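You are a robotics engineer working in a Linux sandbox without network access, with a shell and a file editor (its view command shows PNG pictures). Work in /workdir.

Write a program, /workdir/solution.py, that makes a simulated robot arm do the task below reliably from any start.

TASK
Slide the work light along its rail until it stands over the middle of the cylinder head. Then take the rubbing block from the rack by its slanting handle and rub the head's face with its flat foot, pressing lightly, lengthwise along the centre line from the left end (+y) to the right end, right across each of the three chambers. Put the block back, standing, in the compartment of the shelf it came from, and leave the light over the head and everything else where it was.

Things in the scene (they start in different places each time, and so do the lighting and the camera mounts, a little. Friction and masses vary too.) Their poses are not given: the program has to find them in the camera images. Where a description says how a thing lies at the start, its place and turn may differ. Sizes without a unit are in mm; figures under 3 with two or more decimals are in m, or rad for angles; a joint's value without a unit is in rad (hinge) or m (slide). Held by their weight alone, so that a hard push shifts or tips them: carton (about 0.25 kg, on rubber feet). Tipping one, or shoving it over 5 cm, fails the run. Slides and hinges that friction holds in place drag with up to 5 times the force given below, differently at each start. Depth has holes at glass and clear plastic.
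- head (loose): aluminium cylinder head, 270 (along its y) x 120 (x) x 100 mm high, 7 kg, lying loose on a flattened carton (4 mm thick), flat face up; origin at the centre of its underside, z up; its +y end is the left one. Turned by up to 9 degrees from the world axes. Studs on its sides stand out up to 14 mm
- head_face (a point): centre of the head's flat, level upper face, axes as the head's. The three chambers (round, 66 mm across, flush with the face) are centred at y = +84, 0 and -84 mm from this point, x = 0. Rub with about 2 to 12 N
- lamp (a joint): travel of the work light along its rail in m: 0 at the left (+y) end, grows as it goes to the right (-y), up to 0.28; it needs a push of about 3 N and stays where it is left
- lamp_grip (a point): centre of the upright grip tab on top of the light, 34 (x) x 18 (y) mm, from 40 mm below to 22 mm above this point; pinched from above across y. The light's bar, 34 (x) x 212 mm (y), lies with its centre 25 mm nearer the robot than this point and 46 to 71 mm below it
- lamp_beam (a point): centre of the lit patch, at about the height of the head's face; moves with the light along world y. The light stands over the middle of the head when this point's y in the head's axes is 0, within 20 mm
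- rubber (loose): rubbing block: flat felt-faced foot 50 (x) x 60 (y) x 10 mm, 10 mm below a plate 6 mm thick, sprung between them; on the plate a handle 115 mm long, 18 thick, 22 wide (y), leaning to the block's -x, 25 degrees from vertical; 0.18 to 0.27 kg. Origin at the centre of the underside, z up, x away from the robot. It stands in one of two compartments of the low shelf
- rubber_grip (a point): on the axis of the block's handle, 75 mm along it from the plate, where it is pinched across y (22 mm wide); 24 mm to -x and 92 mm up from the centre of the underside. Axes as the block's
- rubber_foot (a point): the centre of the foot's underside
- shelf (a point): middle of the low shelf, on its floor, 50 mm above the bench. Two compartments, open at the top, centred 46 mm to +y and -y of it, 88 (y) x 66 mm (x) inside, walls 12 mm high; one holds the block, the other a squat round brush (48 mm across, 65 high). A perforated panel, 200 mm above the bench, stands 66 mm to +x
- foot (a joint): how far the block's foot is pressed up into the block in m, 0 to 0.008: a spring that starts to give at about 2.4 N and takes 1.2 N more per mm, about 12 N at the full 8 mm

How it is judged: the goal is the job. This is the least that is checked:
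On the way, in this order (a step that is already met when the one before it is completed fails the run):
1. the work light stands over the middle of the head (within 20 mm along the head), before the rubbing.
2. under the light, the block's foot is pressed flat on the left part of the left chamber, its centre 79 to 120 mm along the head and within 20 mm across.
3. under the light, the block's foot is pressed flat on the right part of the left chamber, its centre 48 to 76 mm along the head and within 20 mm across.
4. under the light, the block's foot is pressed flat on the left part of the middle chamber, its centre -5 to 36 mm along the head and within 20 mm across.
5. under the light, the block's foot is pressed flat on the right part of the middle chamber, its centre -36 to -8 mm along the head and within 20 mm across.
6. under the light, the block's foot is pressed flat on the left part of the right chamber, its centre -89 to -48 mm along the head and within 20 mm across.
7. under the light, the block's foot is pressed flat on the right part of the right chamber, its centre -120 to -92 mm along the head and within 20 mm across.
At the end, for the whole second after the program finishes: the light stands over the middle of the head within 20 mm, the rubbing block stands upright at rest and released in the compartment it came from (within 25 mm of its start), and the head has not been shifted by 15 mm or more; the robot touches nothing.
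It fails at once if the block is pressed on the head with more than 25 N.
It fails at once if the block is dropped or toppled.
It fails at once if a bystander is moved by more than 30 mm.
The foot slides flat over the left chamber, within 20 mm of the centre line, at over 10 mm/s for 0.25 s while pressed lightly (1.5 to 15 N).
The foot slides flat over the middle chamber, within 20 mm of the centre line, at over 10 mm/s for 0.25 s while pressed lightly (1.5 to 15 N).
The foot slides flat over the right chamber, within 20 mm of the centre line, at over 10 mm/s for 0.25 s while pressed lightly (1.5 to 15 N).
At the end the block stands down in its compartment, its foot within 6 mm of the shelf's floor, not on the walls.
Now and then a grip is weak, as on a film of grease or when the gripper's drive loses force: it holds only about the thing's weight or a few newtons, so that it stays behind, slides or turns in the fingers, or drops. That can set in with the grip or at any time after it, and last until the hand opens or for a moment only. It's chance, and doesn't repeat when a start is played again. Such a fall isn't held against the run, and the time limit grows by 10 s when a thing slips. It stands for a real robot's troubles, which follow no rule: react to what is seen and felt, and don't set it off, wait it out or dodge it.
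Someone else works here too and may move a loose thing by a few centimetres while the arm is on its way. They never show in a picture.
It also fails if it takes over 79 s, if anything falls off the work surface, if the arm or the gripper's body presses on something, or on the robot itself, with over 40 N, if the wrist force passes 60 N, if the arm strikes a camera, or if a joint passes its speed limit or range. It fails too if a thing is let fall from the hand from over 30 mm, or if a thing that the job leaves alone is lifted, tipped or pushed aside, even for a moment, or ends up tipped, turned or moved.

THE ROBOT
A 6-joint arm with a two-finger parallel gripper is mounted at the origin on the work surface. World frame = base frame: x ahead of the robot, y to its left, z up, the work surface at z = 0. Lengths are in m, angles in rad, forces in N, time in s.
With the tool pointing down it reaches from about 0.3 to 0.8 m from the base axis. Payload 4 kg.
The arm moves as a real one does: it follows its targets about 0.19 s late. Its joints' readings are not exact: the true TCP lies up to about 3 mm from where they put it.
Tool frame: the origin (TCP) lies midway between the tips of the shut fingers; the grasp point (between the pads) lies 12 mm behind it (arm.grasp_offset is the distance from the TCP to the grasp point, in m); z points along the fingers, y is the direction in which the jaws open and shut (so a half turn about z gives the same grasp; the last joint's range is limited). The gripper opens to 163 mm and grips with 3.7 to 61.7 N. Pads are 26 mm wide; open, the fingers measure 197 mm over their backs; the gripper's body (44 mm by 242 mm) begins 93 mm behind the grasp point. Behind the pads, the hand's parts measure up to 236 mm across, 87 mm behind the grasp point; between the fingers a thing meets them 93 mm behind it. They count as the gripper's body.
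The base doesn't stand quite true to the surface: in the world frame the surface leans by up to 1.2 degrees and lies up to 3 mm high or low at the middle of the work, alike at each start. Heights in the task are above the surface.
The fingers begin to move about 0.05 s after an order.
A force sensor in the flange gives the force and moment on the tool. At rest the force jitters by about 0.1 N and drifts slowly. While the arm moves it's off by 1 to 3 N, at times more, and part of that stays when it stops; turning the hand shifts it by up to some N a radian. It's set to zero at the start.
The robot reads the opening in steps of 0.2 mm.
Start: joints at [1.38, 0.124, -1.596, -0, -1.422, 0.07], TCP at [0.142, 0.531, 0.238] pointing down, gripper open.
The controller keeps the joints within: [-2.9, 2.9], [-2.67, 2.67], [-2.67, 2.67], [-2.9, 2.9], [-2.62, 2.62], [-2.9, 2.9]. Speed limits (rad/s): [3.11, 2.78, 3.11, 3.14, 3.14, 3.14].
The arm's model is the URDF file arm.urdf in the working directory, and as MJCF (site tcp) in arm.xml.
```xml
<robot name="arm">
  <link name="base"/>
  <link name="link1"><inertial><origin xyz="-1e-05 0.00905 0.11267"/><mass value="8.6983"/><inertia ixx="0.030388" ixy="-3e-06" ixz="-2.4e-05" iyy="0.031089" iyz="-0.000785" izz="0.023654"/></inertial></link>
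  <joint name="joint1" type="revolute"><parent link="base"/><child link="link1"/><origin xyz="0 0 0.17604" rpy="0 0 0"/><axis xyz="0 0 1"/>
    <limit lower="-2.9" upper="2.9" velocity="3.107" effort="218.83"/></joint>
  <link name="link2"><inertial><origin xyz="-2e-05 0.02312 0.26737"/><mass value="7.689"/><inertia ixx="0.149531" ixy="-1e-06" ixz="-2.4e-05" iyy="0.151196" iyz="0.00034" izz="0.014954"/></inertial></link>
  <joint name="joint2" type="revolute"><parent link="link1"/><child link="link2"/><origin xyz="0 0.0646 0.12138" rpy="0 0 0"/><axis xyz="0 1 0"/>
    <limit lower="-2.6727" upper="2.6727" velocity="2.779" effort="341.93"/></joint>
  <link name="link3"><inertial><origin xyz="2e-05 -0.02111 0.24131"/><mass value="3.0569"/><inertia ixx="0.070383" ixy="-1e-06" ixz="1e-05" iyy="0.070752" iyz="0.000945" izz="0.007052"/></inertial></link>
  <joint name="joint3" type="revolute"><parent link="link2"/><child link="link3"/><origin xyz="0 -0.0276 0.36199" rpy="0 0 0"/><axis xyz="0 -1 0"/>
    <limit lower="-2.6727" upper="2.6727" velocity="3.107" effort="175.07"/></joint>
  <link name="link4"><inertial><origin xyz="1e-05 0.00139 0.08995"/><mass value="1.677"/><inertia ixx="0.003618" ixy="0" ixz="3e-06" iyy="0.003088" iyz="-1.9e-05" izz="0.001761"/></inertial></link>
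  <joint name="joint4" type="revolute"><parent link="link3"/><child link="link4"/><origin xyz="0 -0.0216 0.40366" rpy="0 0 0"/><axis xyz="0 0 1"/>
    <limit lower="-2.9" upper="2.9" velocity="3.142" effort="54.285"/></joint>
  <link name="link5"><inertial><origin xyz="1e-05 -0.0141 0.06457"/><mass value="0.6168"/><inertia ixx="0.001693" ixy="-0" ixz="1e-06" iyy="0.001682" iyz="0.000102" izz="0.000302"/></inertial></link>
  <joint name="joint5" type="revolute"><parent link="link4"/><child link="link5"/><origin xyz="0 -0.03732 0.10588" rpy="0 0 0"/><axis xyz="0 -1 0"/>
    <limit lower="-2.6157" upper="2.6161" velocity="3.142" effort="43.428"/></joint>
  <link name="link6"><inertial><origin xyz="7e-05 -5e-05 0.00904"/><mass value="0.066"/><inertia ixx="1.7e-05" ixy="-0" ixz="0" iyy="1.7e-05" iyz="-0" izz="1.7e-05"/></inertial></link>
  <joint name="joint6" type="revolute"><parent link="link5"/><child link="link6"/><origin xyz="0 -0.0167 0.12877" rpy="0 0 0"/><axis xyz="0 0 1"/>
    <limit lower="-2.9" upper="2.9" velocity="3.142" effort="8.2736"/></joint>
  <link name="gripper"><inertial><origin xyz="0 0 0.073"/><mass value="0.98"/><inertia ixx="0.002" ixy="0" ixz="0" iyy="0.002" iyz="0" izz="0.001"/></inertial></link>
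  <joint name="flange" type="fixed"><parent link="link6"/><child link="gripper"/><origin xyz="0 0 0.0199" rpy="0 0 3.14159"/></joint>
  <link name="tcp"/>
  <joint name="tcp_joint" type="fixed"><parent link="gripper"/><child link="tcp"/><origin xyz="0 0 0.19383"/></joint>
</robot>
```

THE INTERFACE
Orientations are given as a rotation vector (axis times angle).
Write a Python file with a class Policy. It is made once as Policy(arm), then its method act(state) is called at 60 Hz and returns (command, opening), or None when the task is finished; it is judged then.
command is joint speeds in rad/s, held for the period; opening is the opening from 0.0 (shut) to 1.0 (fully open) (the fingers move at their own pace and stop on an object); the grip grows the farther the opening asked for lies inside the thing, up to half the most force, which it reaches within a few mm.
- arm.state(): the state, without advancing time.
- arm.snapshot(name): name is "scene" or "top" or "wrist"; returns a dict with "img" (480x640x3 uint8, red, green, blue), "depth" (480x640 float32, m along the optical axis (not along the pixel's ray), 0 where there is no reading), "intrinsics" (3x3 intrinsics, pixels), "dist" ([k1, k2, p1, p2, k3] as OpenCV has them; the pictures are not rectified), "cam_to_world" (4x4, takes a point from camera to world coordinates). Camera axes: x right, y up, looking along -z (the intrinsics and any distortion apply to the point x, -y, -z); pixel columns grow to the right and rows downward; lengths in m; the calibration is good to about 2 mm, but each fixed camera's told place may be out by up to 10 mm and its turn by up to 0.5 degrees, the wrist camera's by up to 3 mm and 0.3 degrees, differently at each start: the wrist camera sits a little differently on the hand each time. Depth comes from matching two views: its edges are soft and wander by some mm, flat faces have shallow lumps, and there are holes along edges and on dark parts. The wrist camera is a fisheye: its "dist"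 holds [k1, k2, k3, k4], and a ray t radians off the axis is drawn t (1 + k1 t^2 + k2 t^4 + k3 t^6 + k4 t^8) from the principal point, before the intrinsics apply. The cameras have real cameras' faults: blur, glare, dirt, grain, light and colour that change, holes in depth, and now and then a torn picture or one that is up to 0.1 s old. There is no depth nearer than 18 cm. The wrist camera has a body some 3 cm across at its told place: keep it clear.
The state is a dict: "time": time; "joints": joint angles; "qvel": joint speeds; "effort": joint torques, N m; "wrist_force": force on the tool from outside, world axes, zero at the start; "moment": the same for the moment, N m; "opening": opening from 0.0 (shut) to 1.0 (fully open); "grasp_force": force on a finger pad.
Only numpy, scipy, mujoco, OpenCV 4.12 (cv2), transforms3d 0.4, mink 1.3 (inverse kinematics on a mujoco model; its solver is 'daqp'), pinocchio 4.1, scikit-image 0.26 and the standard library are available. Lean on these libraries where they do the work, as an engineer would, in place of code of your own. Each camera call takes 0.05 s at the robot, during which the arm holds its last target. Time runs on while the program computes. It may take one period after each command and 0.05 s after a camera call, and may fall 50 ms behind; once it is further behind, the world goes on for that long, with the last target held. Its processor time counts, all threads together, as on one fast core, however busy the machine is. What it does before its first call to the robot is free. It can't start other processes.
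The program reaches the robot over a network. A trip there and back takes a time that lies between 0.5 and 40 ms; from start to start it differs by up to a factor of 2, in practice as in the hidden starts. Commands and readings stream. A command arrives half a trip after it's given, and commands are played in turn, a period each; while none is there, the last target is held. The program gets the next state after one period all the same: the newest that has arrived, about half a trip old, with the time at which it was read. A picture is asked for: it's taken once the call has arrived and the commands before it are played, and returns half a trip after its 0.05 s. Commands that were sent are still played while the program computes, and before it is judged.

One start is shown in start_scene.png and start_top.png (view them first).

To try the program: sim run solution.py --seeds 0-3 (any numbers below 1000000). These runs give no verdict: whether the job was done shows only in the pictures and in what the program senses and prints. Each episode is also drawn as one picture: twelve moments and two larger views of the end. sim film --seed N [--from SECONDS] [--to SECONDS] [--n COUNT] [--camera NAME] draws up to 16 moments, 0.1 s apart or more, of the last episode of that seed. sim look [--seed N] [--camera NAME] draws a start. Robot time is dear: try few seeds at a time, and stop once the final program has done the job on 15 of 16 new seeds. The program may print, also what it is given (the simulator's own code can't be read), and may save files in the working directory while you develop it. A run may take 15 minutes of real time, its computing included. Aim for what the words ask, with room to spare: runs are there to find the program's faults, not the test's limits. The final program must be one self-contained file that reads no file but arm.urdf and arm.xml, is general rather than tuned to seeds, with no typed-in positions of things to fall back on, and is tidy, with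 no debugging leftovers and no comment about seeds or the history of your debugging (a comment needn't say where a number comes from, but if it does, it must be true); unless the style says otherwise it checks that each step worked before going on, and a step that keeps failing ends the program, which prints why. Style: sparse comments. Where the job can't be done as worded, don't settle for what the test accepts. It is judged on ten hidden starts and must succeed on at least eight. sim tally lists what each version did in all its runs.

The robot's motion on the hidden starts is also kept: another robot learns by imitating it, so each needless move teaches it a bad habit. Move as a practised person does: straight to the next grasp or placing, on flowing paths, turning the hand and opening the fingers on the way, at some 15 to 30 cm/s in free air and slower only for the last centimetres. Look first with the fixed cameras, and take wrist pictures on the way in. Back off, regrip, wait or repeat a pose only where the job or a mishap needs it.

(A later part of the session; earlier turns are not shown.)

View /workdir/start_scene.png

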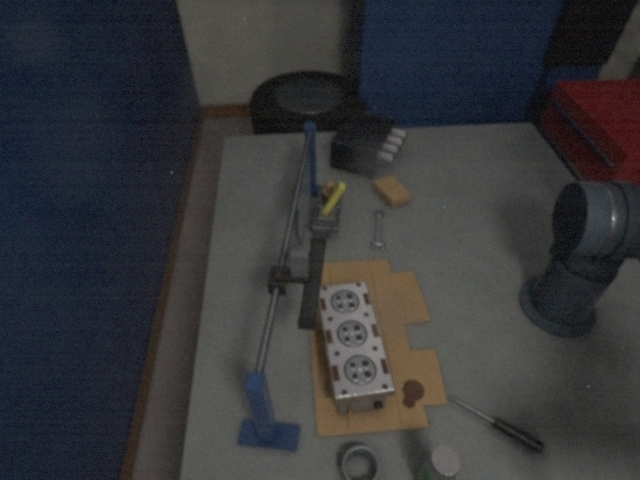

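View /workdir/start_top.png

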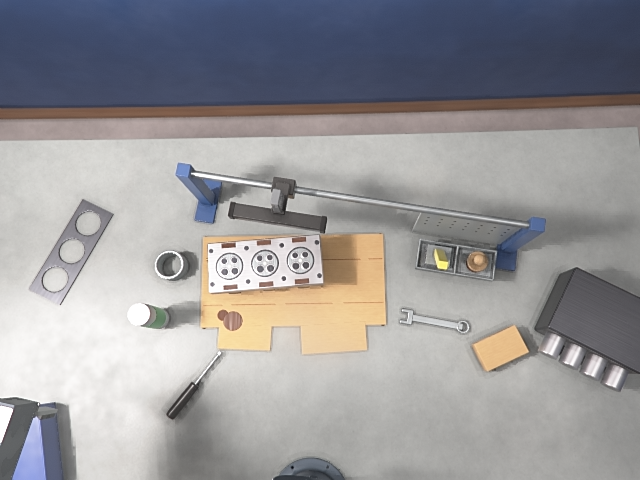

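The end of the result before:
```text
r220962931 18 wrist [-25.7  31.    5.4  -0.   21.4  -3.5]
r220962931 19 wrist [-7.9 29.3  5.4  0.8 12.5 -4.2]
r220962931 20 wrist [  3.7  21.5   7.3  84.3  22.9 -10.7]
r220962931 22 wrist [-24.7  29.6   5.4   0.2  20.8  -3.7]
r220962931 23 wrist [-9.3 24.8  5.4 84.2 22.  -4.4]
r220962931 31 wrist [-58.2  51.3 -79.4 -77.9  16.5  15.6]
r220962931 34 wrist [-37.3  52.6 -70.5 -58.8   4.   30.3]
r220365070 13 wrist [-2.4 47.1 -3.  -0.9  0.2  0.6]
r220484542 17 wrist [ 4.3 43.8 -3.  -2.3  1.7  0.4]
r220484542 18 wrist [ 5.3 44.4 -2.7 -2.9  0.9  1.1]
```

```bash
cd /workdir; PYTHONPATH=dev python - <<'E'
from ed import Ed
e=Ed()
e.rep('''    fits = [fit_handle(view, patch, offset(*np.median(points, axis=0), yaw, -LEAN), list(range(6)))
            for yaw in (-0.7, 0.7)]
    grip, misfit = min(fits, key=lambda fit: fit[1])
''','''    fits = [fit_handle(view, patch, offset(*np.median(points, axis=0), yaw, pitch), list(range(6)))
            for yaw, pitch in ((0, 0), (-0.7, -LEAN), (0.7, -LEAN))]
    grip, misfit = min(fits, key=lambda fit: fit[1] + 0.001 * abs(fit[0][YAW]))
''')
e.rep('''        too_high = level is not None and level > 0.006
        if too_high and not self.slipped:
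''','''        if level is not None and level > 0.006 and not self.slipped:
''')
e.rep('''        if too_high:
            self.lose_block("the block may be resting on a wall")''','''        if self.slipped:
            self.lose_block("the slipped block may be leaning on a wall")''')
e.rep("np.abs(block[[PITCH, ROLL]]).max() > 0.4 or abs(block[YAW]) > 1.1","np.abs(block[[PITCH, ROLL]]).max() > 0.5 or abs(block[YAW]) > 1.1 or block[Z] < -0.01")
e.rep('''                if block is None or np.abs(block[[PITCH, ROLL]]).max() > 0.5 or abs(block[YAW]) > 1.1 or block[Z] < -0.01:
                    continue
                support = self.support_under(block)
                flat = np.abs(block[[PITCH, ROLL]]).max() < 0.1 and abs(block[Z] - support) < 0.009
''','''                if block is None:
                    continue
                lean, support = np.abs(block[[PITCH, ROLL]]).max(), self.support_under(block)
                if lean > 0.5 or abs(block[YAW]) > 1.1 or block[Z] < -0.01:
                    continue
                flat = lean < 0.1 and abs(block[Z] - support) < 0.009
''')
e.rep("Rise clear and look for the dropped block,","Rise clear and look for a block whose pose is not known,")
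e.rep('"the dropped block has toppled','"the block has toppled')
e.rep("hand.opening = FULL_OPENING if hand.pose[Z] > 0.2 else READY_OPENING","hand.opening = READY_OPENING")
e.save()
E
dev/ft 23 "pulse('put_back',0.45,2)"; dev/ft 24 "pulse('take_block',0.25,2)"; for i in 23 24; do grep -v "top check" /tmp/ft_$i; grep inhand $(grep -o 'data/r[0-9]*' /tmp/ft_$i)/ev; done; sim tally | tail -3
```

```text
seed 23: ran (23.65 s, 0.34 s of it while the program computed)
  peaks (forces smoothed over 0.04 s; joint_speed as a share of its limit): {'wrist_N': 14.23, 'joint_speed': 0.27}
  printed:
    put_back: the block has moved in the fingers
    set_down: the slipped block may be leaning on a wall
    Done: light 3 mm from the middle, rubbed with 4.5 to 9.2 N, block 4 mm from its place.
    /workdir/data/r221107601
    0.00 survey [655.9  69.3 300.  -10.1] [504.1  74.9 104.   -7.5] [ 565.4 -338.9   50.   -10.1] [ 573.5 -293.7   50.   -10.1] [ 0.   0.   2.7  0.   0.  -1. ]
    0.00 STEP slide_light light 18.9
    5.91 STEP take_block light -0.4
    9.76 STEP rub light -1.6
    12.96 touch level 0.4
    12.96 stroke start
    16.56 stroke None F [4.7 6.5 9.7] y [ 106.3 -102.9] x [0.2 1.1] z [ 0.5 -1.5 -1.3 -1.5 -1.4 -1.5]
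    16.94 STEP put_back light -2.8
    18.52 STEP set_down light -2.8
    20.68 touch level -1.3
    20.87 STEP recover_block light -2.8
    21.92 recovered [ 573.2 -293.7   50.   -10.5    0.     0. ]
    21.92 STEP None light -2.8
    21.92 block in compartment [ 1.9 -2.8  0.  -0.3  0.   0. ]
    pictures 18
seed 23 drawn, picture: /workdir/pics/film_42_23.png
1 run
8.83  #7 inhand [ 0.2 -1.2 -2.1  0.   1.2 -0. ] held [ 1.7 -1.2 -0.8  0.  -0.  -0. ]
9.49  #8 inhand [-1.  -1.2 -1.4  0.   1.1 -0. ] held [ 1.7 -1.2 -0.8  0.  -0.  -0. ]
10.82  #9 inhand [-1.5 -1.2 -1.   0.   1.1 -0. ] held [ 1.7 -1.2 -0.8  0.  -0.  -0. ]
11.46  #10 inhand [-0.4 -1.2 -1.2  0.   1.2 -0. ] held [ 1.7 -1.2 -0.8  0.  -0.  -0. ]
16.56  #11 inhand [ 1.  -1.2 -2.1  0.   1.1 -0. ] held [ 1.7 -1.2 -0.8  0.  -0.  -0. ]
17.32  #12 inhand [-1.7 -1.2 -1.   0.   0.9 -0. ] held [ 1.7 -1.2 -0.8  0.  -0.  -0. ]
18.52  #13 inhand [  2.9  -1.3 -21.2   0.   19.3  -0. ] held [ 1.7 -1.2 -0.8  0.  -0.  -0. ]
18.52  #14 inhand [  1.6  -1.3 -20.7   0.   18.3  -0. ] held [ 1.7 -1.2 -0.8  0.  -0.  -0. ]
18.52  #15 inhand [  1.2  -1.3 -20.2   0.   19.   -0. ] held [  3.1  -1.3 -19.5   0.   18.3  -0. ]
18.52  #16 inhand [  0.7  -1.3 -19.5   0.   19.   -0. ] held [  3.1  -1.3 -19.5   0.   18.3  -0. ]
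seed 24: ran (28.31 s, 0.27 s of it while the program computed)
  peaks (forces smoothed over 0.04 s; joint_speed as a share of its limit): {'wrist_N': 16.71, 'joint_speed': 0.23}
  printed:
    take_block: the block does not come along
    set_down: the slipped block may be leaning on a wall
    Done: light 2 mm from the middle, rubbed with 4.0 to 8.7 N, block 1 mm from its place.
    /workdir/data/r221160106
    0.00 survey [658.3  92.  300.   -4.9] [475.1  38.8 104.    8. ] [ 602.2 -325.8   50.    -4.9] [ 606.1 -280.    50.    -4.9] [ 0.   0.  -1.2  0.   0.2 -0.7]
    0.00 STEP slide_light light 49.7
    6.03 STEP take_block light -0.9
    10.18 STEP set_down light -1.2
    11.88 touch level -0.3
    12.06 STEP recover_block light -1.2
    13.06 recovered [ 617.6 -294.6   50.    -7.9    0.     0. ]
    13.06 STEP take_block light -1.2
    16.06 STEP rub light 0.8
    19.18 touch level -0.8
    19.18 stroke start
    22.78 stroke None F [3.8 6.5 8.8] y [ 106.1 -102.9] x [-1.7  1. ] z [-0.7 -3.7 -2.9 -2.6 -2.5 -2.7]
    23.16 STEP put_back light -2.1
    25.79 touch level -0.5
    25.98 STEP withdraw light -2.1
    26.68 STEP None light -2.1
    26.68 block in compartment [ 0.2 -0.4  0.  -2.6  0.   0. ]
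    pictures 24
seed 24 drawn, picture: /workdir/pics/film_43_24.png
1 run
8.87  #7 inhand [-0.5  1.2  2.1  0.   0.4  0. ] held [-0.1  1.2 -1.4  0.   0.1  0. ]
9.53  #8 inhand [-10.9   1.2  -9.1   0.   -0.2   0. ] held [-0.1  1.2 -1.4  0.   0.1  0. ]
9.53  #9 inhand [-10.7   1.2  -9.1   0.   -0.2   0. ] held [-0.1  1.2 -1.4  0.   0.1  0. ]
10.18  #10 inhand [-13.1   1.2  -8.    0.    0.6   0. ] held [-10.3   1.2 -12.7   0.   -0.2   0. ]
10.18  #11 inhand [-12.3   1.2  -8.6   0.   -0.2   0. ] held [-10.3   1.2 -12.7   0.   -0.2   0. ]
15.14  #16 inhand [-0.9  1.2  2.8  0.   0.7  0. ] held [-0.7  1.2 -1.1  0.   0.1  0. ]
15.80  #17 inhand [-2.9  1.2  3.   0.  -0.   0. ] held [-0.7  1.2 -1.1  0.   0.1  0. ]
16.98  #18 inhand [-3.5  1.2  2.8  0.  -0.5  0. ] held [-0.7  1.2 -1.1  0.   0.1  0. ]
17.61  #19 inhand [-3.7  1.2  2.9  0.  -0.6  0. ] held [-0.7  1.2 -1.1  0.   0.1  0. ]
22.78  #20 inhand [-2.5  1.2  2.4  0.  -0.5  0. ] held [-0.7  1.2 -1.1  0.   0.1  0. ]
24.51  #21 inhand [-2.6  1.2  3.   0.   0.3  0. ] held [-0.7  1.2 -1.1  0.   0.1  0. ]
version 21, t_23.py: 1 runs, on seeds 23; peak wrist force 14 N, highest fall 1 mm, largest shift of a thing to be left alone 6 mm
version 22, t_24.py: 1 runs, on seeds 24; peak wrist force 17 N, highest fall 0 mm, largest shift of a thing to be left alone 1 mm
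The program as it stands hasn't run.
```

```bash
cd /workdir; PYTHONPATH=dev python - <<'E'
from ed import Ed
e=Ed()
e.rep("gap(moved, self.held) < 0.005 and abs(moved[PITCH] - self.held[PITCH]) < 0.06","gap(moved, self.held) < 0.0065 and abs(moved[PITCH] - self.held[PITCH]) < 0.075")
e.rep('''            self.home = self.compartment()
''','''            seen = self.grip_in_hand(self.view())
            self.held = self.held if seen is None else seen + self.held_bias
            self.home = self.compartment()
''')
e.save()
E
awk 'length>120' solution.py; python -c "import solution"; rm -rf data/r219* data/r2200* data/r2201*; sim run solution.py --seeds 100-107
```

```text
seed 100: ran (45.53 s, 0.12 s of it while the program computed)
  peaks (forces smoothed over 0.04 s; joint_speed as a share of its limit): {'wrist_N': 18.7, 'joint_speed': 0.33}
  printed:
    rub: the block has moved in the fingers
    rub: the block has moved in the fingers
    rub: the block has moved in the fingers
    rub: the block has moved in the fingers
    rub: the block has moved in the fingers
    Stopped: take_block keeps failing
seed 101: ran (22.82 s, 0.14 s of it while the program computed)
  peaks (forces smoothed over 0.04 s; joint_speed as a share of its limit): {'wrist_N': 18.0, 'joint_speed': 0.26}
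  printed:
    Done: light 1 mm from the middle, rubbed with 4.5 to 9.0 N, block 1 mm from its place.
seed 102: ran (21.82 s, 0.08 s of it while the program computed)
  peaks (forces smoothed over 0.04 s; joint_speed as a share of its limit): {'wrist_N': 18.38, 'joint_speed': 0.35}
  printed:
    Done: light 1 mm from the middle, rubbed with 4.8 to 7.8 N, block 0 mm from its place.
seed 103: ran (23.22 s, 0.12 s of it while the program computed)
  peaks (forces smoothed over 0.04 s; joint_speed as a share of its limit): {'wrist_N': 16.87, 'joint_speed': 0.26}
  printed:
    Done: light 1 mm from the middle, rubbed with 4.1 to 9.7 N, block 1 mm from its place.
seed 104: ran (22.77 s)
  peaks (forces smoothed over 0.04 s; joint_speed as a share of its limit): {'wrist_N': 15.76, 'joint_speed': 0.24}
  printed:
    Done: light 3 mm from the middle, rubbed with 4.8 to 9.1 N, block 1 mm from its place.
seed 105: ran (21.9 s, 0.06 s of it while the program computed)
  peaks (forces smoothed over 0.04 s; joint_speed as a share of its limit): {'wrist_N': 18.0, 'joint_speed': 0.29}
  printed:
    Done: light 2 mm from the middle, rubbed with 4.7 to 8.4 N, block 1 mm from its place.
seed 106: ran (23.47 s, 0.12 s of it while the program computed)
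  peaks (forces smoothed over 0.04 s; joint_speed as a share of its limit): {'wrist_N': 17.51, 'joint_speed': 0.29}
  printed:
    Done: light 3 mm from the middle, rubbed with 4.6 to 8.4 N, block 1 mm from its place.
seed 107: ran (52.3 s, 0.11 s of it while the program computed)
  peaks (forces smoothed over 0.04 s; joint_speed as a share of its limit): {'wrist_N': 16.23, 'joint_speed': 0.29}
  printed:
    rub: the block has moved in the fingers
    rub: the block has moved in the fingers
    rub: the block has moved in the fingers
    rub: the block has moved in the fingers
    rub: the block has moved in the fingers
    Stopped: take_block keeps failing
seed 100 drawn, picture: /workdir/pics/film_51_100.png
seed 101 drawn, picture: /workdir/pics/film_51_101.png
seed 102 drawn, picture: /workdir/pics/film_51_102.png
seed 103 drawn, picture: /workdir/pics/film_51_103.png
seed 104 drawn, picture: /workdir/pics/film_51_104.png
seed 105 drawn, picture: /workdir/pics/film_51_105.png
seed 106 drawn, picture: /workdir/pics/film_51_106.png
seed 107 drawn, picture: /workdir/pics/film_51_107.png
8 run
```

```bash
cd /workdir; dev/mk "TRIES=2"; sim run t.py --seeds 100,107 > /tmp/o; for d in $(grep -o 'data/r[0-9]*' /tmp/o); do echo $d; grep -E "inhand|STEP|touch l" $d/ev | head -32; done
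```

```text
data/r221439960
0.00 STEP slide_light light 101.8
6.12 STEP take_block light -1.5
9.18  #7 inhand [-0.8 -1.1 -3.3  0.   1.2  0.1] held [ 0.6 -1.1 -1.8  0.   0.1  0.1]
9.84  #8 inhand [-0.4 -1.1 -3.1  0.   1.5  0.1] held [ 0.6 -1.1 -1.8  0.   0.1  0.1]
10.11 STEP rub light -2.4
11.38  #9 inhand [-1.5 -1.1 -2.1  0.   2.   0.1] held [ 0.6 -1.1 -1.8  0.   0.1  0.1]
12.01  #10 inhand [-1.  -1.1 -2.2  0.   2.5  0.1] held [ 0.6 -1.1 -1.8  0.   0.1  0.1]
13.45 touch level 1.1
17.03  #11 inhand [ 6.7 -1.1 -2.4  0.   6.7  0.1] held [ 0.6 -1.1 -1.8  0.   0.1  0.1]
17.03  #12 inhand [ 6.9 -1.1 -2.7  0.   6.8  0.1] held [ 0.6 -1.1 -1.8  0.   0.1  0.1]
17.03 STEP set_down light -2.8
17.03  #13 inhand [ 5.7 -1.1 -1.8  0.   6.8  0.1] held [ 8.2 -1.1 -1.3  0.   6.8  0.1]
17.69 STEP take_block light -2.8
18.51  #16 inhand [ 6.  -0.4  0.8  0.   5.6 -0. ] held [ 1.9 -0.4 -0.9  0.  -0.  -0. ]
19.17  #17 inhand [ 2.2 -0.4  0.   0.   2.4 -0. ] held [ 1.9 -0.4 -0.9  0.  -0.  -0. ]
19.43 STEP rub light -2.8
20.13  #18 inhand [ 5.3 -0.4  0.7  0.   5.2 -0. ] held [ 1.9 -0.4 -0.9  0.  -0.  -0. ]
20.13  #19 inhand [ 5.3 -0.4  1.2  0.   5.6 -0. ] held [ 1.9 -0.4 -0.9  0.  -0.  -0. ]
20.13 STEP set_down light -2.8
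20.13  #20 inhand [ 5.1 -0.4  0.7  0.   4.9 -0. ] held [ 1.3 -0.4 -0.5  0.   5.6 -0. ]
22.62 touch level -4.1
22.81 STEP take_block light -2.8
23.70  #24 inhand [ 3.9 -1.2  1.9 -0.   5.2 -0. ] held [-0.  -1.2  0.2 -0.   0.  -0. ]
24.36  #25 inhand [ 3.6 -1.2  0.7 -0.   3.8 -0. ] held [-0.  -1.2  0.2 -0.   0.  -0. ]
24.62 STEP rub light -2.8
24.98  #26 inhand [ 2.4 -1.2  1.7 -0.   4.2 -0. ] held [-0.  -1.2  0.2 -0.   0.  -0. ]
26.57 touch level -1.5
30.18  #27 inhand [ 5.8 -1.2  2.  -0.   6.6 -0. ] held [-0.  -1.2  0.2 -0.   0.  -0. ]
30.18  #28 inhand [ 6.1 -1.2  2.1 -0.   6.9 -0. ] held [-0.  -1.2  0.2 -0.   0.  -0. ]
30.18 STEP set_down light -2.5
30.18  #29 inhand [ 8.2 -1.2  1.  -0.   7.2 -0. ] held [ 2.1 -1.2  0.3 -0.   6.9 -0. ]
30.78 STEP take_block light -2.5
data/r221439957
0.00 STEP slide_light light 96.1
5.90 STEP take_block light -0.8
9.02  #7 inhand [-1.2 -1.8  2.4  0.   0.3  0.1] held [-1.1 -1.8 -1.1  0.   0.1  0.1]
9.68  #8 inhand [-2.6 -1.8  3.   0.   0.3  0.1] held [-1.1 -1.8 -1.1  0.   0.1  0.1]
9.93 STEP rub light -3.1
11.24  #9 inhand [ 0.1 -1.8  3.2  0.   2.1  0.1] held [-1.1 -1.8 -1.1  0.   0.1  0.1]
11.86  #10 inhand [-1.6 -1.8  3.6  0.   1.5  0.1] held [-1.1 -1.8 -1.1  0.   0.1  0.1]
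13.39 touch level -0.6
16.98  #11 inhand [ 6.  -1.8  4.   0.   6.3  0.1] held [-1.1 -1.8 -1.1  0.   0.1  0.1]
16.98  #12 inhand [ 5.8 -1.8  3.9  0.   6.1  0.1] held [-1.1 -1.8 -1.1  0.   0.1  0.1]
16.98 STEP set_down light -2.9
16.98  #13 inhand [ 7.6 -1.8  3.2  0.   6.5  0.1] held [ 5.9 -1.8  0.5  0.   6.1  0.1]
17.67 STEP take_block light -2.9
18.47  #16 inhand [ 8.  -2.3  4.  -0.   5.7 -0. ] held [ 1.1 -2.3 -1.1 -0.   0.1 -0. ]
19.12  #17 inhand [ 2.7 -2.3  3.4 -0.   1.9 -0. ] held [ 1.1 -2.3 -1.1 -0.   0.1 -0. ]
19.38 STEP rub light -2.9
20.07  #18 inhand [ 3.9 -2.3  3.1 -0.   2.2 -0. ] held [ 1.1 -2.3 -1.1 -0.   0.1 -0. ]
21.66 touch level -0.9
25.24  #19 inhand [10.  -2.3  3.3 -0.   6.  -0. ] held [ 1.1 -2.3 -1.1 -0.   0.1 -0. ]
25.24  #20 inhand [10.1 -2.3  3.2 -0.   6.2 -0. ] held [ 1.1 -2.3 -1.1 -0.   0.1 -0. ]
25.24 STEP set_down light -2.8
25.24  #21 inhand [10.4 -2.3  3.  -0.   6.2 -0. ] held [ 3.2 -2.3 -1.9 -0.   6.2 -0. ]
25.91 STEP take_block light -2.8
26.78  #25 inhand [ 6.6 -2.3  4.7 -0.   5.  -0. ] held [ 0.6 -2.3 -0.3 -0.   0.  -0. ]
27.43  #26 inhand [ 2.6 -2.3  4.4 -0.   2.2 -0. ] held [ 0.6 -2.3 -0.3 -0.   0.  -0. ]
27.68 STEP rub light -2.8
28.38  #27 inhand [ 2.4 -2.3  4.2 -0.   1.6 -0. ] held [ 0.6 -2.3 -0.3 -0.   0.  -0. ]
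29.98 touch level -0.9
33.56  #28 inhand [ 8.1 -2.3  4.2 -0.   5.  -0. ] held [ 0.6 -2.3 -0.3 -0.   0.  -0. ]
33.56  #29 inhand [ 8.4 -2.3  4.  -0.   5.5 -0. ] held [ 0.6 -2.3 -0.3 -0.   0.  -0. ]
33.56 STEP set_down light -3.2
33.56  #30 inhand [ 9.5 -2.3  3.8 -0.   5.8 -0. ] held [ 2.5 -2.3 -1.  -0.   5.5 -0. ]
```

```bash
cd /workdir; python dev/patch.py r221439960:7:h r221439960:10:h r221439960:11:h r221439960:16:h r221439957:7:h r221439957:10:h r221439957:11:h r221439957:16:h
```

View /tmp/a.png

```text
r221439960:7:h [-0.0006 -0.0009 -0.0035  0.      0.0227  0.    ] 0.0010753782958271723
r221439960:10:h [ 0.0002 -0.0006 -0.0012  0.      0.0521  0.    ] 0.0011708844972827459
r221439960:11:h [-0.0009 -0.0007  0.0014  0.      0.1195  0.    ] 0.0013877249834081012
r221439960:16:h [1.600e-03 1.000e-04 4.000e-03 0.000e+00 1.038e-01 0.000e+00] 0.0011219468306823775
r221439957:7:h [-0.0003 -0.0016  0.0005  0.      0.0083  0.    ] 0.0009737764261490098
r221439957:10:h [ 0.0003 -0.0012  0.0026  0.      0.0339  0.    ] 0.0011766519285734613
r221439957:11:h [-0.0042 -0.0024  0.0003  0.      0.1039  0.    ] 0.0014306549234737367
r221439957:16:h [ 0.0008 -0.0018  0.0034  0.      0.1061  0.    ] 0.0012371795734204096
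```

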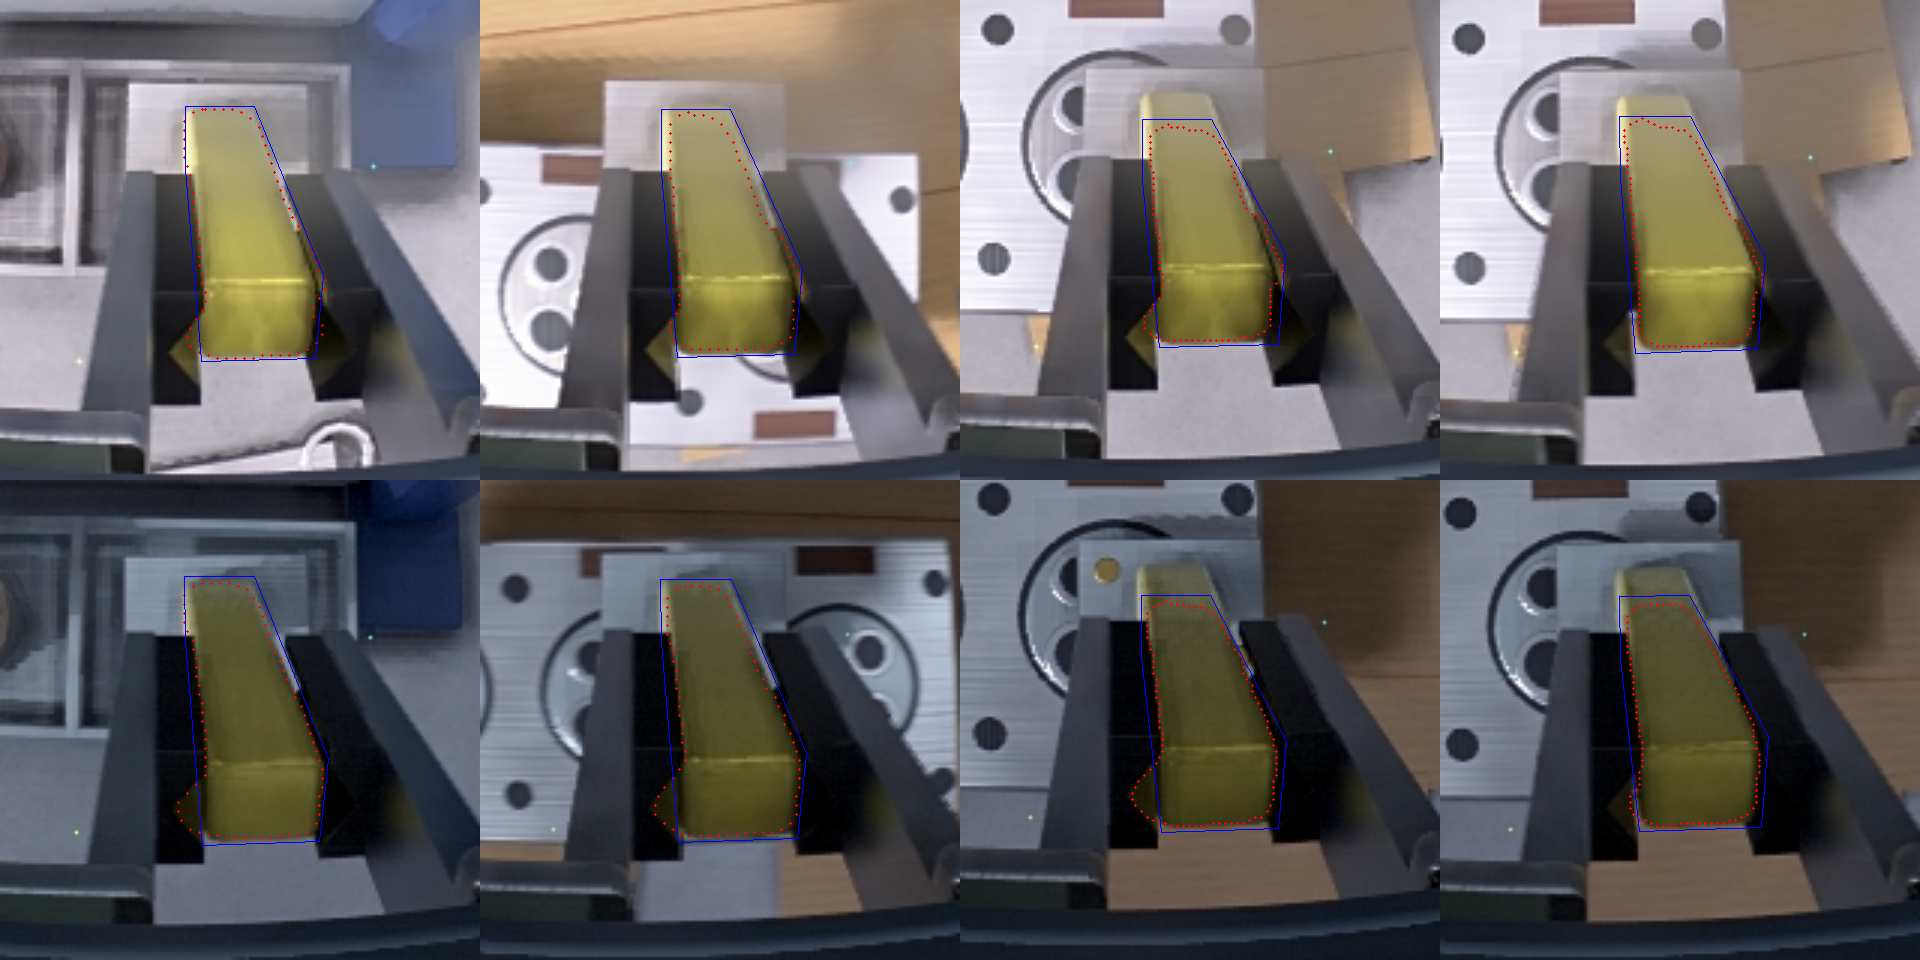

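```bash
cd /workdir; PYTHONPATH=dev python - <<'E'
from ed import Ed
e=Ed()
e.between("def anchor_on_plate(","def taller_side(",'''def find_plate_edge(view, grip):
    """Middle of the front edge of the block's plate, by depth, near where the pose `grip` has it."""
    block = matrix(compose(grip, FOOT))
    window = view.pixels_near(transform(block, PLATE_EDGE), 0.07)
    if window is None:
        return None
    local = transform(np.linalg.inv(block), view.cloud(window, step=2))
    local[:, Y] = np.abs(local[:, Y])
    local = local[(np.abs(local - [0.02, 0.02, 0.018]) < [0.04, 0.006, 0.028]).all(1)]
    if len(local) < 20:
        return None
    local = local[np.abs(local[:, Z] - np.percentile(local[:, Z], 80)) < 0.008]
    if len(local) < 10:
        return None
    front = np.percentile(local[:, X], 97)
    top = np.median(local[local[:, X] > front - 0.012, Z])
    return transform(block, np.array([front + 0.002, 0, top]))


def find_held_grip(view, guess):
    """Pose of the handle between the pads, where it can only slide and turn about y; `view` is in the hand's frame.

    Glare can hide the handle's root, so the outline is trusted only for the bearing of the tip.
    The rest comes from the plate's edge."""
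    grip = find_grip(view, guess, [X, Z, PITCH], radius=0.08)
    edge = None if grip is None else find_plate_edge(view, grip)
    if edge is None:
        return None

    def flat(point):
        return complex(point[Z], point[X])

    model_edge = flat(transform(matrix(FOOT), PLATE_EDGE))
    model_tip = HANDLE_MIDDLE + HANDLE_HALF * [-1, 0, 1]
    eye = flat(view.camera[:3, 3])
    bearing = flat(transform(matrix(grip), model_tip)) - eye
    along = (flat(edge) - eye) * abs(bearing) / bearing
    span = flat(model_tip) - model_edge
    if abs(along.imag) > abs(span):
        return None
    tip = eye + bearing / abs(bearing) * (along.real - np.sqrt(abs(span) ** 2 - along.imag ** 2))
    turn = (tip - flat(edge)) / span
    origin = flat(edge) - turn * model_edge
    return offset(origin.imag, guess[Y], origin.real, pitch=np.angle(turn))


''')
e.rep('''        view = view.placed(self.mount)
        grip = find_grip(view, self.held, [X, Z, PITCH], radius=0.08)
        return None if grip is None else anchor_on_plate(view, grip)
''','''        return find_held_grip(view.placed(self.mount), self.held)
''')
e.rep("FOOT_HALF_LENGTH = 0.025\nPLATE_TOP = 0.026\n","PLATE_EDGE = np.array([0.025, 0, 0.026])\n")
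e.rep("(PLATE_TOP - GRIP[Z]","(PLATE_EDGE[Z] - GRIP[Z]")
e.rep("FOOT_HALF_LENGTH *","PLATE_EDGE[X] *")
e.save()
E
cat > dev/t6.py <<'E'
import sys,glob,pickle,re;sys.path.insert(0,'.')
from solution import *
for r in sorted(glob.glob('data/r*')):
    D=pickle.load(open(f'{r}/log.pk','rb'));out=[]
    for l in open(f'{r}/ev'):
        m=re.search(r'#(\d+) inhand.* held \[(.*)\]',l)
        if not m: continue
        s=pickle.load(open(f'{r}/{int(m[1]):03d}.pkl','rb'));v=View(s,D['cor'][s['name']]).placed(D['mount'])
        g=find_held_grip(v,offset(y=float(m[2].split()[1])/1000))
        out.append(m[1]+':'+('None' if g is None else '%.0f,%.0f,%.1f'%(g[0]*1000,g[2]*1000,np.degrees(g[4]))))
    print(r[5:],' '.join(out))
E
OMP_NUM_THREADS=1 python dev/t6.py; awk 'length>120' solution.py
```

```text
r220365070 7:-2,-2,1.1 8:-2,-2,1.0 9:-2,-2,1.8 10:-2,-2,1.4 11:-2,-3,0.2 12:-2,-2,1.7
r220365075 7:-1,-4,1.3 8:-1,-4,1.3 9:-1,-3,2.0 10:-1,-3,2.0 11:-1,-4,0.9 12:-1,-3,2.2
r220365076 9:0,-1,0.9 10:1,-1,1.2 11:1,0,1.7 12:1,-1,1.4 13:0,-2,0.0 14:1,0,1.7 15:0,-0,1.6
r220365077 7:-2,-4,-0.4 8:-2,-3,1.3 9:-1,-3,1.9 10:-0,-3,1.6 11:-1,-3,1.4 12:-1,-3,1.6
r220437248 7:-1,-2,0.0 8:-0,-1,1.2 9:-6,-10,11.1 10:-6,-12,10.6 11:-6,-13,10.1 12:-6,-13,10.2 13:-7,-14,8.9 17:-0,-2,-0.6 18:-1,-0,0.9 19:-0,-1,1.0 20:-1,-2,-0.8 21:-0,-1,0.5 22:-0,-1,0.5
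r220484542 7:-1,-3,1.0 8:-1,-3,0.8 9:-1,-2,2.0 10:-0,-2,2.0 11:-1,-3,1.4 12:-0,-2,2.0 13:-15,-37,7.2 14:-16,-37,7.4 15:-15,-35,9.1 16:-16,-37,7.8
r220912293 7:-1,-1,1.1 8:-1,-2,0.5 9:-7,-12,11.6 10:-7,-12,11.6 11:-7,-13,11.3 14:5,-4,0.3 15:5,-4,0.4 16:5,-3,1.3 17:5,-4,0.3 18:5,-3,1.3 19:5,-3,1.2
r220962931 7:-1,-3,1.0 8:-1,-3,0.7 9:-1,-3,1.4 10:-0,-4,0.6 11:-1,-3,1.3 12:-0,-2,2.1 13:-19,-43,10.2 14:-17,-44,7.4 15:-18,-44,8.5 16:-20,-42,12.9 17:-21,-41,14.3 25:-8,9,18.8 26:-7,9,19.3 27:-7,10,18.7 28:-8,4,15.4 29:-8,9,16.3 30:-8,12,18.7
r221107601 7:1,-2,0.7 8:1,-2,0.7 9:1,-2,1.8 10:2,-2,2.0 11:1,-2,1.1 12:1,-3,1.0 13:-9,-22,9.7 14:-9,-22,9.8 15:-9,-21,10.7 16:-9,-20,11.1
r221160106 7:1,0,-0.6 8:-10,-9,-0.0 9:-10,-9,0.1 10:-10,-9,0.6 11:-10,-9,0.1 16:1,1,-0.5 17:1,1,0.4 18:0,2,0.3 19:1,2,0.8 20:0,2,0.3 21:1,2,0.6
r221439957 7:1,2,1.1 8:1,2,1.2 9:0,3,1.8 10:1,2,1.2 11:-0,1,0.1 12:-0,2,0.8 13:-0,0,-0.8 16:3,2,1.0 17:3,3,1.8 18:4,2,1.2 19:3,2,0.3 20:3,1,-0.4 21:3,1,0.0 25:3,2,0.4 26:3,4,1.7 27:3,3,1.3 28:2,2,-0.1 29:2,3,1.1 30:2,1,-1.0
r221439960 7:-0,-4,0.9 8:-0,-4,1.0 9:-1,-4,0.8 10:-0,-3,1.7 11:-1,-4,0.9 12:-1,-5,-0.1 13:-1,-4,0.9 16:1,-2,0.5 17:1,-1,1.0 18:1,-1,1.3 19:1,-1,0.8 20:1,-1,1.4 24:-1,-1,-0.1 25:-0,0,0.9 26:-1,-1,-0.6 27:-0,-1,0.5 28:0,-1,0.3 29:0,0,1.5
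```

```bash
cd /workdir; sim run solution.py --seeds 100,107 | grep -v drawn; sim run solution.py --seeds 200-207
```

```text
seed 100: ran (22.95 s, 0.05 s of it while the program computed)
  peaks (forces smoothed over 0.04 s; joint_speed as a share of its limit): {'wrist_N': 18.65, 'joint_speed': 0.33}
  printed:
    Done: light 3 mm from the middle, rubbed with 4.6 to 8.1 N, block 1 mm from its place.
seed 107: ran (22.82 s, 0.06 s of it while the program computed)
  peaks (forces smoothed over 0.04 s; joint_speed as a share of its limit): {'wrist_N': 16.39, 'joint_speed': 0.29}
  printed:
    Done: light 3 mm from the middle, rubbed with 4.5 to 9.2 N, block 1 mm from its place.
2 run
seed 200: ran (23.36 s, 0.49 s of it while the program computed)
  peaks (forces smoothed over 0.04 s; joint_speed as a share of its limit): {'wrist_N': 17.86, 'joint_speed': 0.32}
  printed:
    Done: light 2 mm from the middle, rubbed with 4.7 to 8.5 N, block 0 mm from its place.
seed 201: ran (22.76 s, 0.38 s of it while the program computed)
  peaks (forces smoothed over 0.04 s; joint_speed as a share of its limit): {'wrist_N': 16.75, 'joint_speed': 0.26}
  printed:
    Done: light 2 mm from the middle, rubbed with 4.5 to 9.5 N, block 0 mm from its place.
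seed 202: ran (23.45 s, 0.3 s of it while the program computed)
  peaks (forces smoothed over 0.04 s; joint_speed as a share of its limit): {'wrist_N': 16.23, 'joint_speed': 0.29}
  printed:
    Done: light 1 mm from the middle, rubbed with 4.6 to 8.5 N, block 1 mm from its place.
seed 203: ran (23.52 s, 0.39 s of it while the program computed)
  peaks (forces smoothed over 0.04 s; joint_speed as a share of its limit): {'wrist_N': 18.25, 'joint_speed': 0.31}
  printed:
    Done: light 2 mm from the middle, rubbed with 4.5 to 8.6 N, block 1 mm from its place.
seed 204: ran (23.08 s)
  peaks (forces smoothed over 0.04 s; joint_speed as a share of its limit): {'wrist_N': 13.98, 'joint_speed': 0.26}
  printed:
    Done: light 2 mm from the middle, rubbed with 4.1 to 9.2 N, block 0 mm from its place.
seed 205: ran (22.46 s)
  peaks (forces smoothed over 0.04 s; joint_speed as a share of its limit): {'wrist_N': 14.98, 'joint_speed': 0.24}
  printed:
    Done: light 1 mm from the middle, rubbed with 4.5 to 8.5 N, block 1 mm from its place.
seed 206: ran (21.47 s, 0.12 s of it while the program computed)
  peaks (forces smoothed over 0.04 s; joint_speed as a share of its limit): {'wrist_N': 19.6, 'joint_speed': 0.32}
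  printed:
    Done: light 0 mm from the middle, rubbed with 4.3 to 9.1 N, block 1 mm from its place.
seed 207: ran (22.63 s)
  peaks (forces smoothed over 0.04 s; joint_speed as a share of its limit): {'wrist_N': 16.04, 'joint_speed': 0.32}
  printed:
    Done: light 2 mm from the middle, rubbed with 4.6 to 9.0 N, block 1 mm from its place.
seed 200 drawn, picture: /workdir/pics/film_63_200.png
seed 201 drawn, picture: /workdir/pics/film_63_201.png
seed 202 drawn, picture: /workdir/pics/film_63_202.png
seed 203 drawn, picture: /workdir/pics/film_63_203.png
seed 204 drawn, picture: /workdir/pics/film_63_204.png
seed 205 drawn, picture: /workdir/pics/film_63_205.png
seed 206 drawn, picture: /workdir/pics/film_63_206.png
seed 207 drawn, picture: /workdir/pics/film_63_207.png
8 run
```

```bash
cd /workdir; sim run solution.py --seeds 208-215; sim tally solution.py | tail -4
```

```text
seed 208: ran (23.27 s, 0.06 s of it while the program computed)
  peaks (forces smoothed over 0.04 s; joint_speed as a share of its limit): {'wrist_N': 13.33, 'joint_speed': 0.25}
  printed:
    Done: light 2 mm from the middle, rubbed with 4.6 to 8.8 N, block 1 mm from its place.
seed 209: ran (22.21 s)
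  peaks (forces smoothed over 0.04 s; joint_speed as a share of its limit): {'wrist_N': 15.05, 'joint_speed': 0.3}
  printed:
    Done: light 0 mm from the middle, rubbed with 4.4 to 8.5 N, block 1 mm from its place.
seed 210: ran (21.9 s)
  peaks (forces smoothed over 0.04 s; joint_speed as a share of its limit): {'wrist_N': 15.39, 'joint_speed': 0.22}
  printed:
    Done: light 2 mm from the middle, rubbed with 3.9 to 9.5 N, block 1 mm from its place.
seed 211: ran (21.73 s, 0.06 s of it while the program computed)
  peaks (forces smoothed over 0.04 s; joint_speed as a share of its limit): {'wrist_N': 19.55, 'joint_speed': 0.3}
  printed:
    Done: light 2 mm from the middle, rubbed with 4.5 to 9.7 N, block 1 mm from its place.
seed 212: ran (21.67 s)
  peaks (forces smoothed over 0.04 s; joint_speed as a share of its limit): {'wrist_N': 17.6, 'joint_speed': 0.33}
  printed:
    Done: light 0 mm from the middle, rubbed with 4.7 to 9.5 N, block 0 mm from its place.
seed 213: ran (21.6 s, 0.07 s of it while the program computed)
  peaks (forces smoothed over 0.04 s; joint_speed as a share of its limit): {'wrist_N': 19.64, 'joint_speed': 0.31}
  printed:
    Done: light 3 mm from the middle, rubbed with 4.5 to 9.6 N, block 1 mm from its place.
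seed 214: ran (21.55 s, 0.12 s of it while the program computed)
  peaks (forces smoothed over 0.04 s; joint_speed as a share of its limit): {'wrist_N': 16.06, 'joint_speed': 0.3}
  printed:
    Done: light 1 mm from the middle, rubbed with 4.5 to 8.0 N, block 0 mm from its place.
seed 215: ran (21.28 s, 0.11 s of it while the program computed)
  peaks (forces smoothed over 0.04 s; joint_speed as a share of its limit): {'wrist_N': 16.12, 'joint_speed': 0.23}
  printed:
    Done: light 1 mm from the middle, rubbed with 3.9 to 9.2 N, block 1 mm from its place.
seed 208 drawn, picture: /workdir/pics/film_71_208.png
seed 209 drawn, picture: /workdir/pics/film_71_209.png
seed 210 drawn, picture: /workdir/pics/film_71_210.png
seed 211 drawn, picture: /workdir/pics/film_71_211.png
seed 212 drawn, picture: /workdir/pics/film_71_212.png
seed 213 drawn, picture: /workdir/pics/film_71_213.png
seed 214 drawn, picture: /workdir/pics/film_71_214.png
seed 215 drawn, picture: /workdir/pics/film_71_215.png
8 run
version 22, t_24.py: 1 runs, on seeds 24; peak wrist force 17 N, highest fall 0 mm, largest shift of a thing to be left alone 1 mm
version 23, solution.py: 8 runs, on seeds 100-107; peak wrist force 19 N, highest fall 0 mm, largest shift of a thing to be left alone 360 mm
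version 24, t.py: 2 runs, on seeds 100,107; peak wrist force 19 N, highest fall 0 mm, largest shift of a thing to be left alone 360 mm
version 25, solution.py as it stands: 18 runs, on seeds 100,107,200-215; peak wrist force 20 N, highest fall 0 mm, largest shift of a thing to be left alone 3 mm
```

```bash
cd /workdir; python - <<'E'
import cv2,glob,numpy as np
o=[]
for s in range(200,216):
    a=cv2.imread(glob.glob(f'pics/film_*_{s}.png')[-1])[675:,600:][110:370,90:570].copy();cv2.putText(a,str(s),(5,20),0,.6,(0,255,255),2);o.append(a)
cv2.imwrite('/tmp/a.png',np.vstack([np.hstack(o[i:i+4]) for i in range(0,16,4)]))
E
sim film --seed 210 --from 12.4 --to 20.5 --n 16 --camera scene | tee /tmp/p; cp $(awk '{print $2}' /tmp/p) /tmp/b.png
rm -f t.py; rm -rf data __pycache__; grep -n "#" solution.py | grep -v -- "----"; wc -l solution.py; sim tally solution.py | tail -1
```

View /tmp/a.png

View /tmp/b.png

```text
picture: /workdir/pics/part_2_210.png
28:WORK_MIDDLE = np.array([0.55, 0.0])  # halfway across the arm's reach
35:# The lit patch shows in no picture. It is assumed about halfway between the bar and the head's usual place.
611:        self.held = None  # pose of the handle's grip point in the hand's frame
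894:            play = offset(0.003, 0.010, yaw=0.04)  # where it stood, but clear of the walls
1064 solution.py
version 25, solution.py as it stands: 18 runs, on seeds 100,107,200-215; peak wrist force 20 N, highest fall 0 mm, largest shift of a thing to be left alone 3 mm
```

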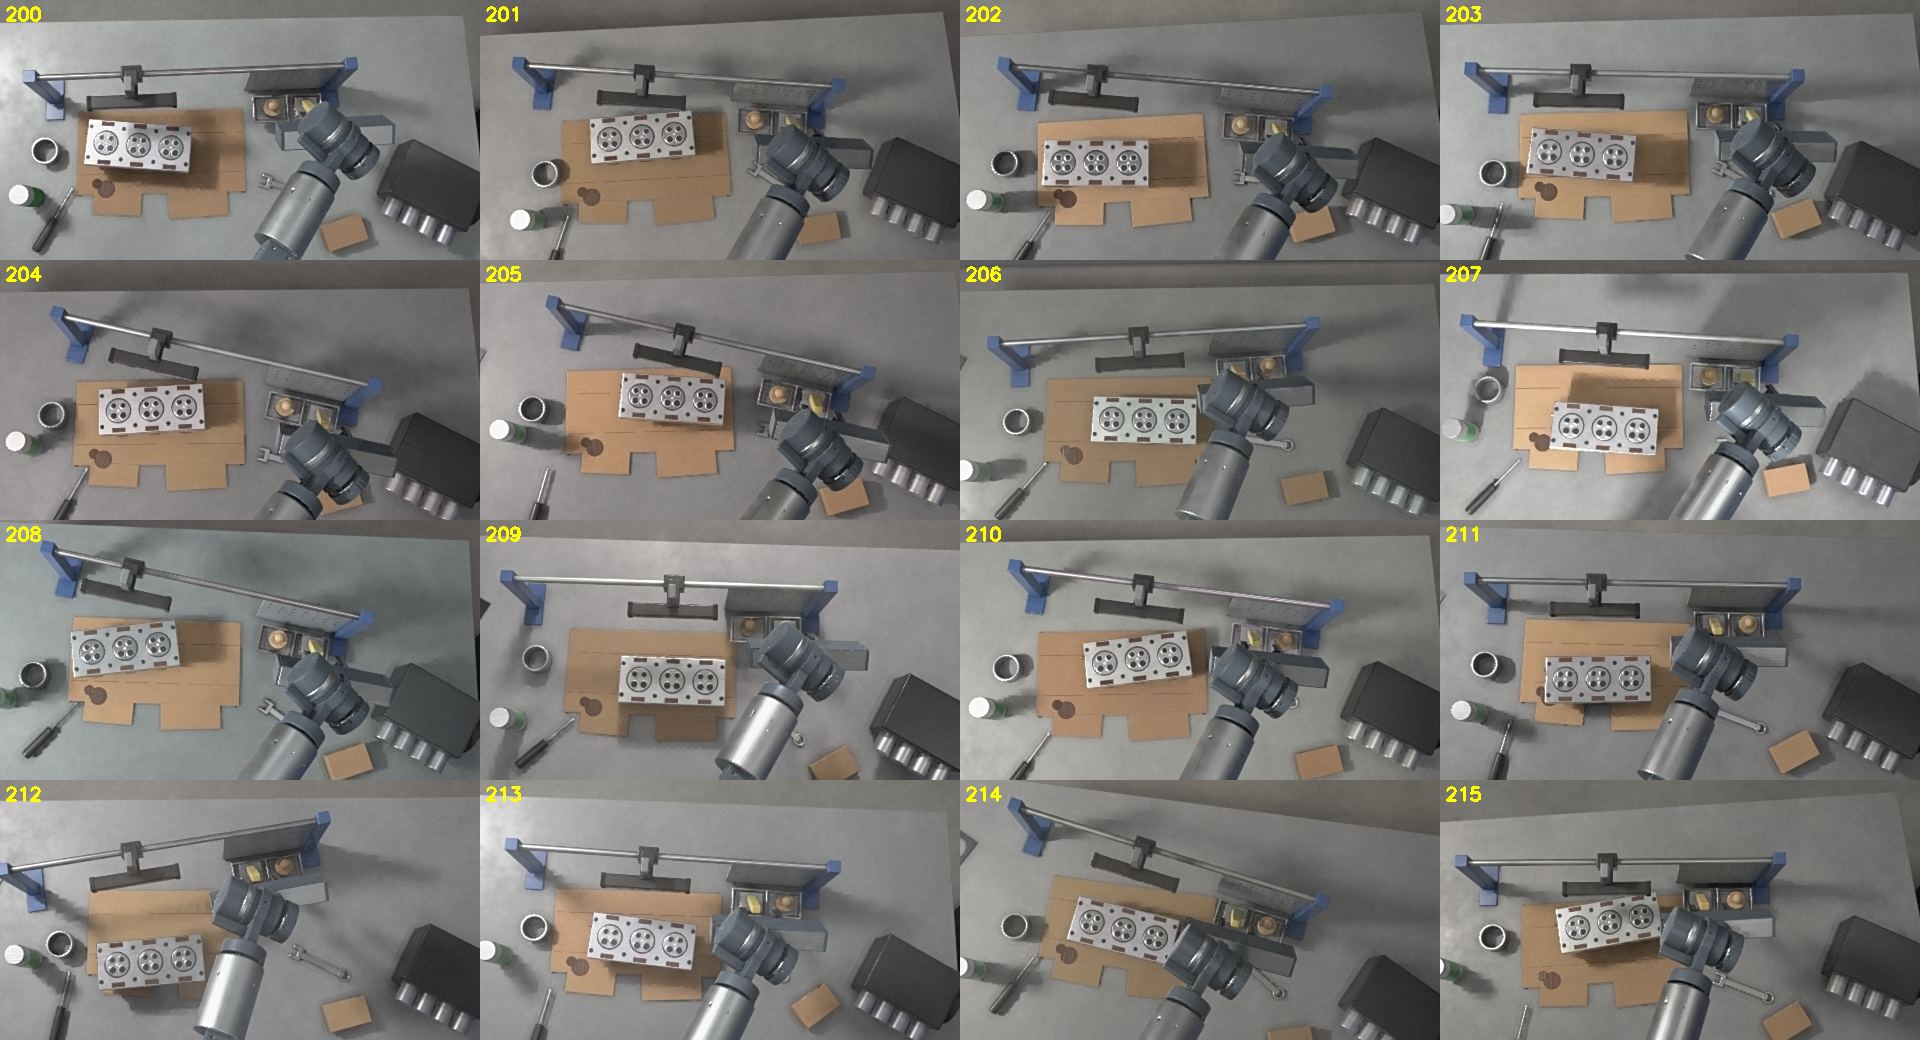

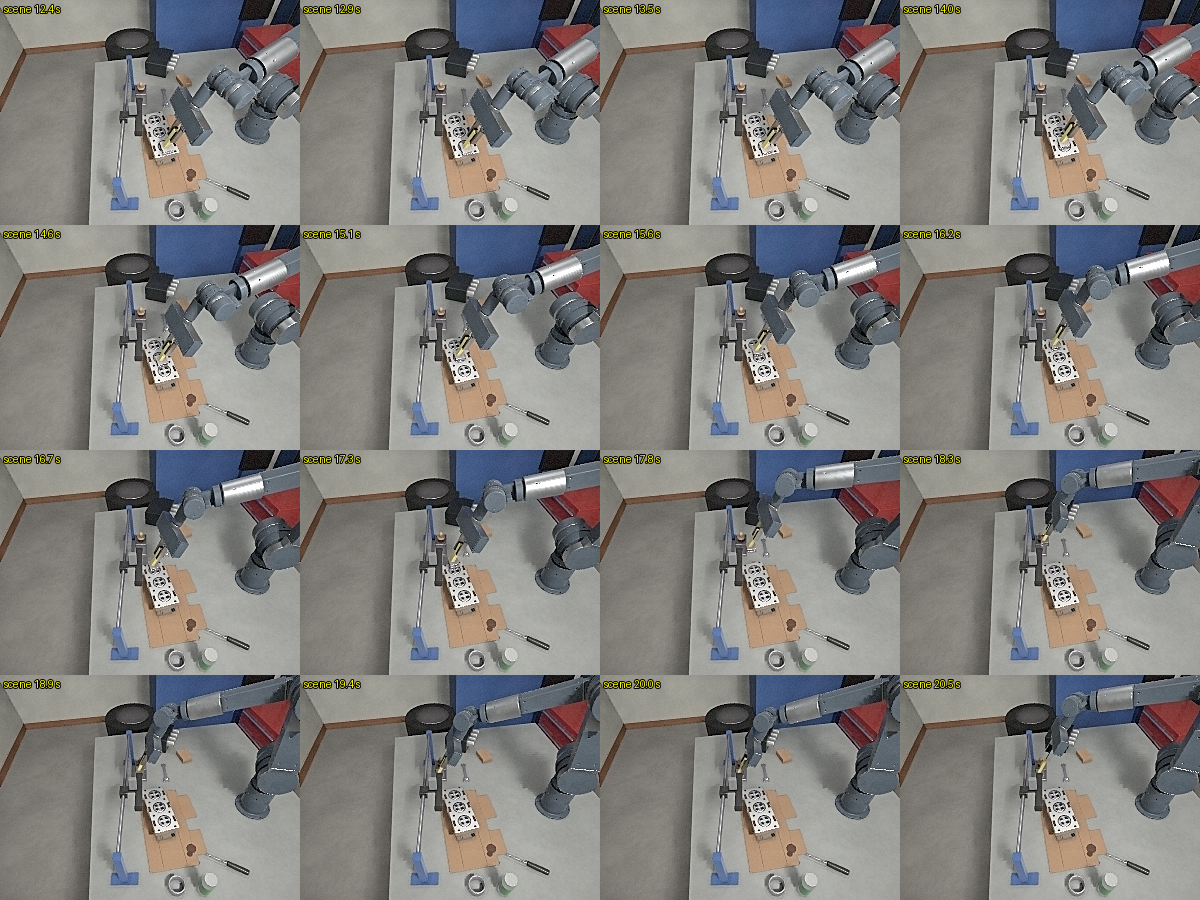

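```bash
cd /workdir && python -c "import ast;ast.parse(open('solution.py').read());print('parses')"; wc -l solution.py; sim tally | tail -25
```

```text
parses
1064 solution.py
versions 1-13: 31 runs
version 14, t_17.py: 1 runs, on seeds 17; peak wrist force 16 N, highest fall 87 mm, largest shift of a thing to be left alone 294 mm
version 15, t_18.py: 1 runs, on seeds 18; peak wrist force 20 N, highest fall 68 mm, largest shift of a thing to be left alone 15 mm
version 16, t.py: 4 runs, on seeds 13,19-21; peak wrist force 19 N, highest fall 0 mm, largest shift of a thing to be left alone 3 mm
version 17, t_22.py: 1 runs, on seeds 22; peak wrist force 17 N, highest fall 1 mm, largest shift of a thing to be left alone 2 mm
version 18, t_23.py: 1 runs, on seeds 23; peak wrist force 14 N, highest fall 1 mm, largest shift of a thing to be left alone 10 mm
version 19, t_22.py: 1 runs, on seeds 22; peak wrist force 17 N, highest fall 0 mm, largest shift of a thing to be left alone 2 mm
version 20, t_23.py: 1 runs, on seeds 23; peak wrist force 33 N, highest fall 2 mm, largest shift of a thing to be left alone 192 mm
version 21, t_23.py: 1 runs, on seeds 23; peak wrist force 14 N, highest fall 1 mm, largest shift of a thing to be left alone 6 mm
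version 22, t_24.py: 1 runs, on seeds 24; peak wrist force 17 N, highest fall 0 mm, largest shift of a thing to be left alone 1 mm
version 23, solution.py: 8 runs, on seeds 100-107; peak wrist force 19 N, highest fall 0 mm, largest shift of a thing to be left alone 360 mm
version 24, t.py: 2 runs, on seeds 100,107; peak wrist force 19 N, highest fall 0 mm, largest shift of a thing to be left alone 360 mm
version 25, solution.py as it stands: 18 runs, on seeds 100,107,200-215; peak wrist force 20 N, highest fall 0 mm, largest shift of a thing to be left alone 3 mm
```

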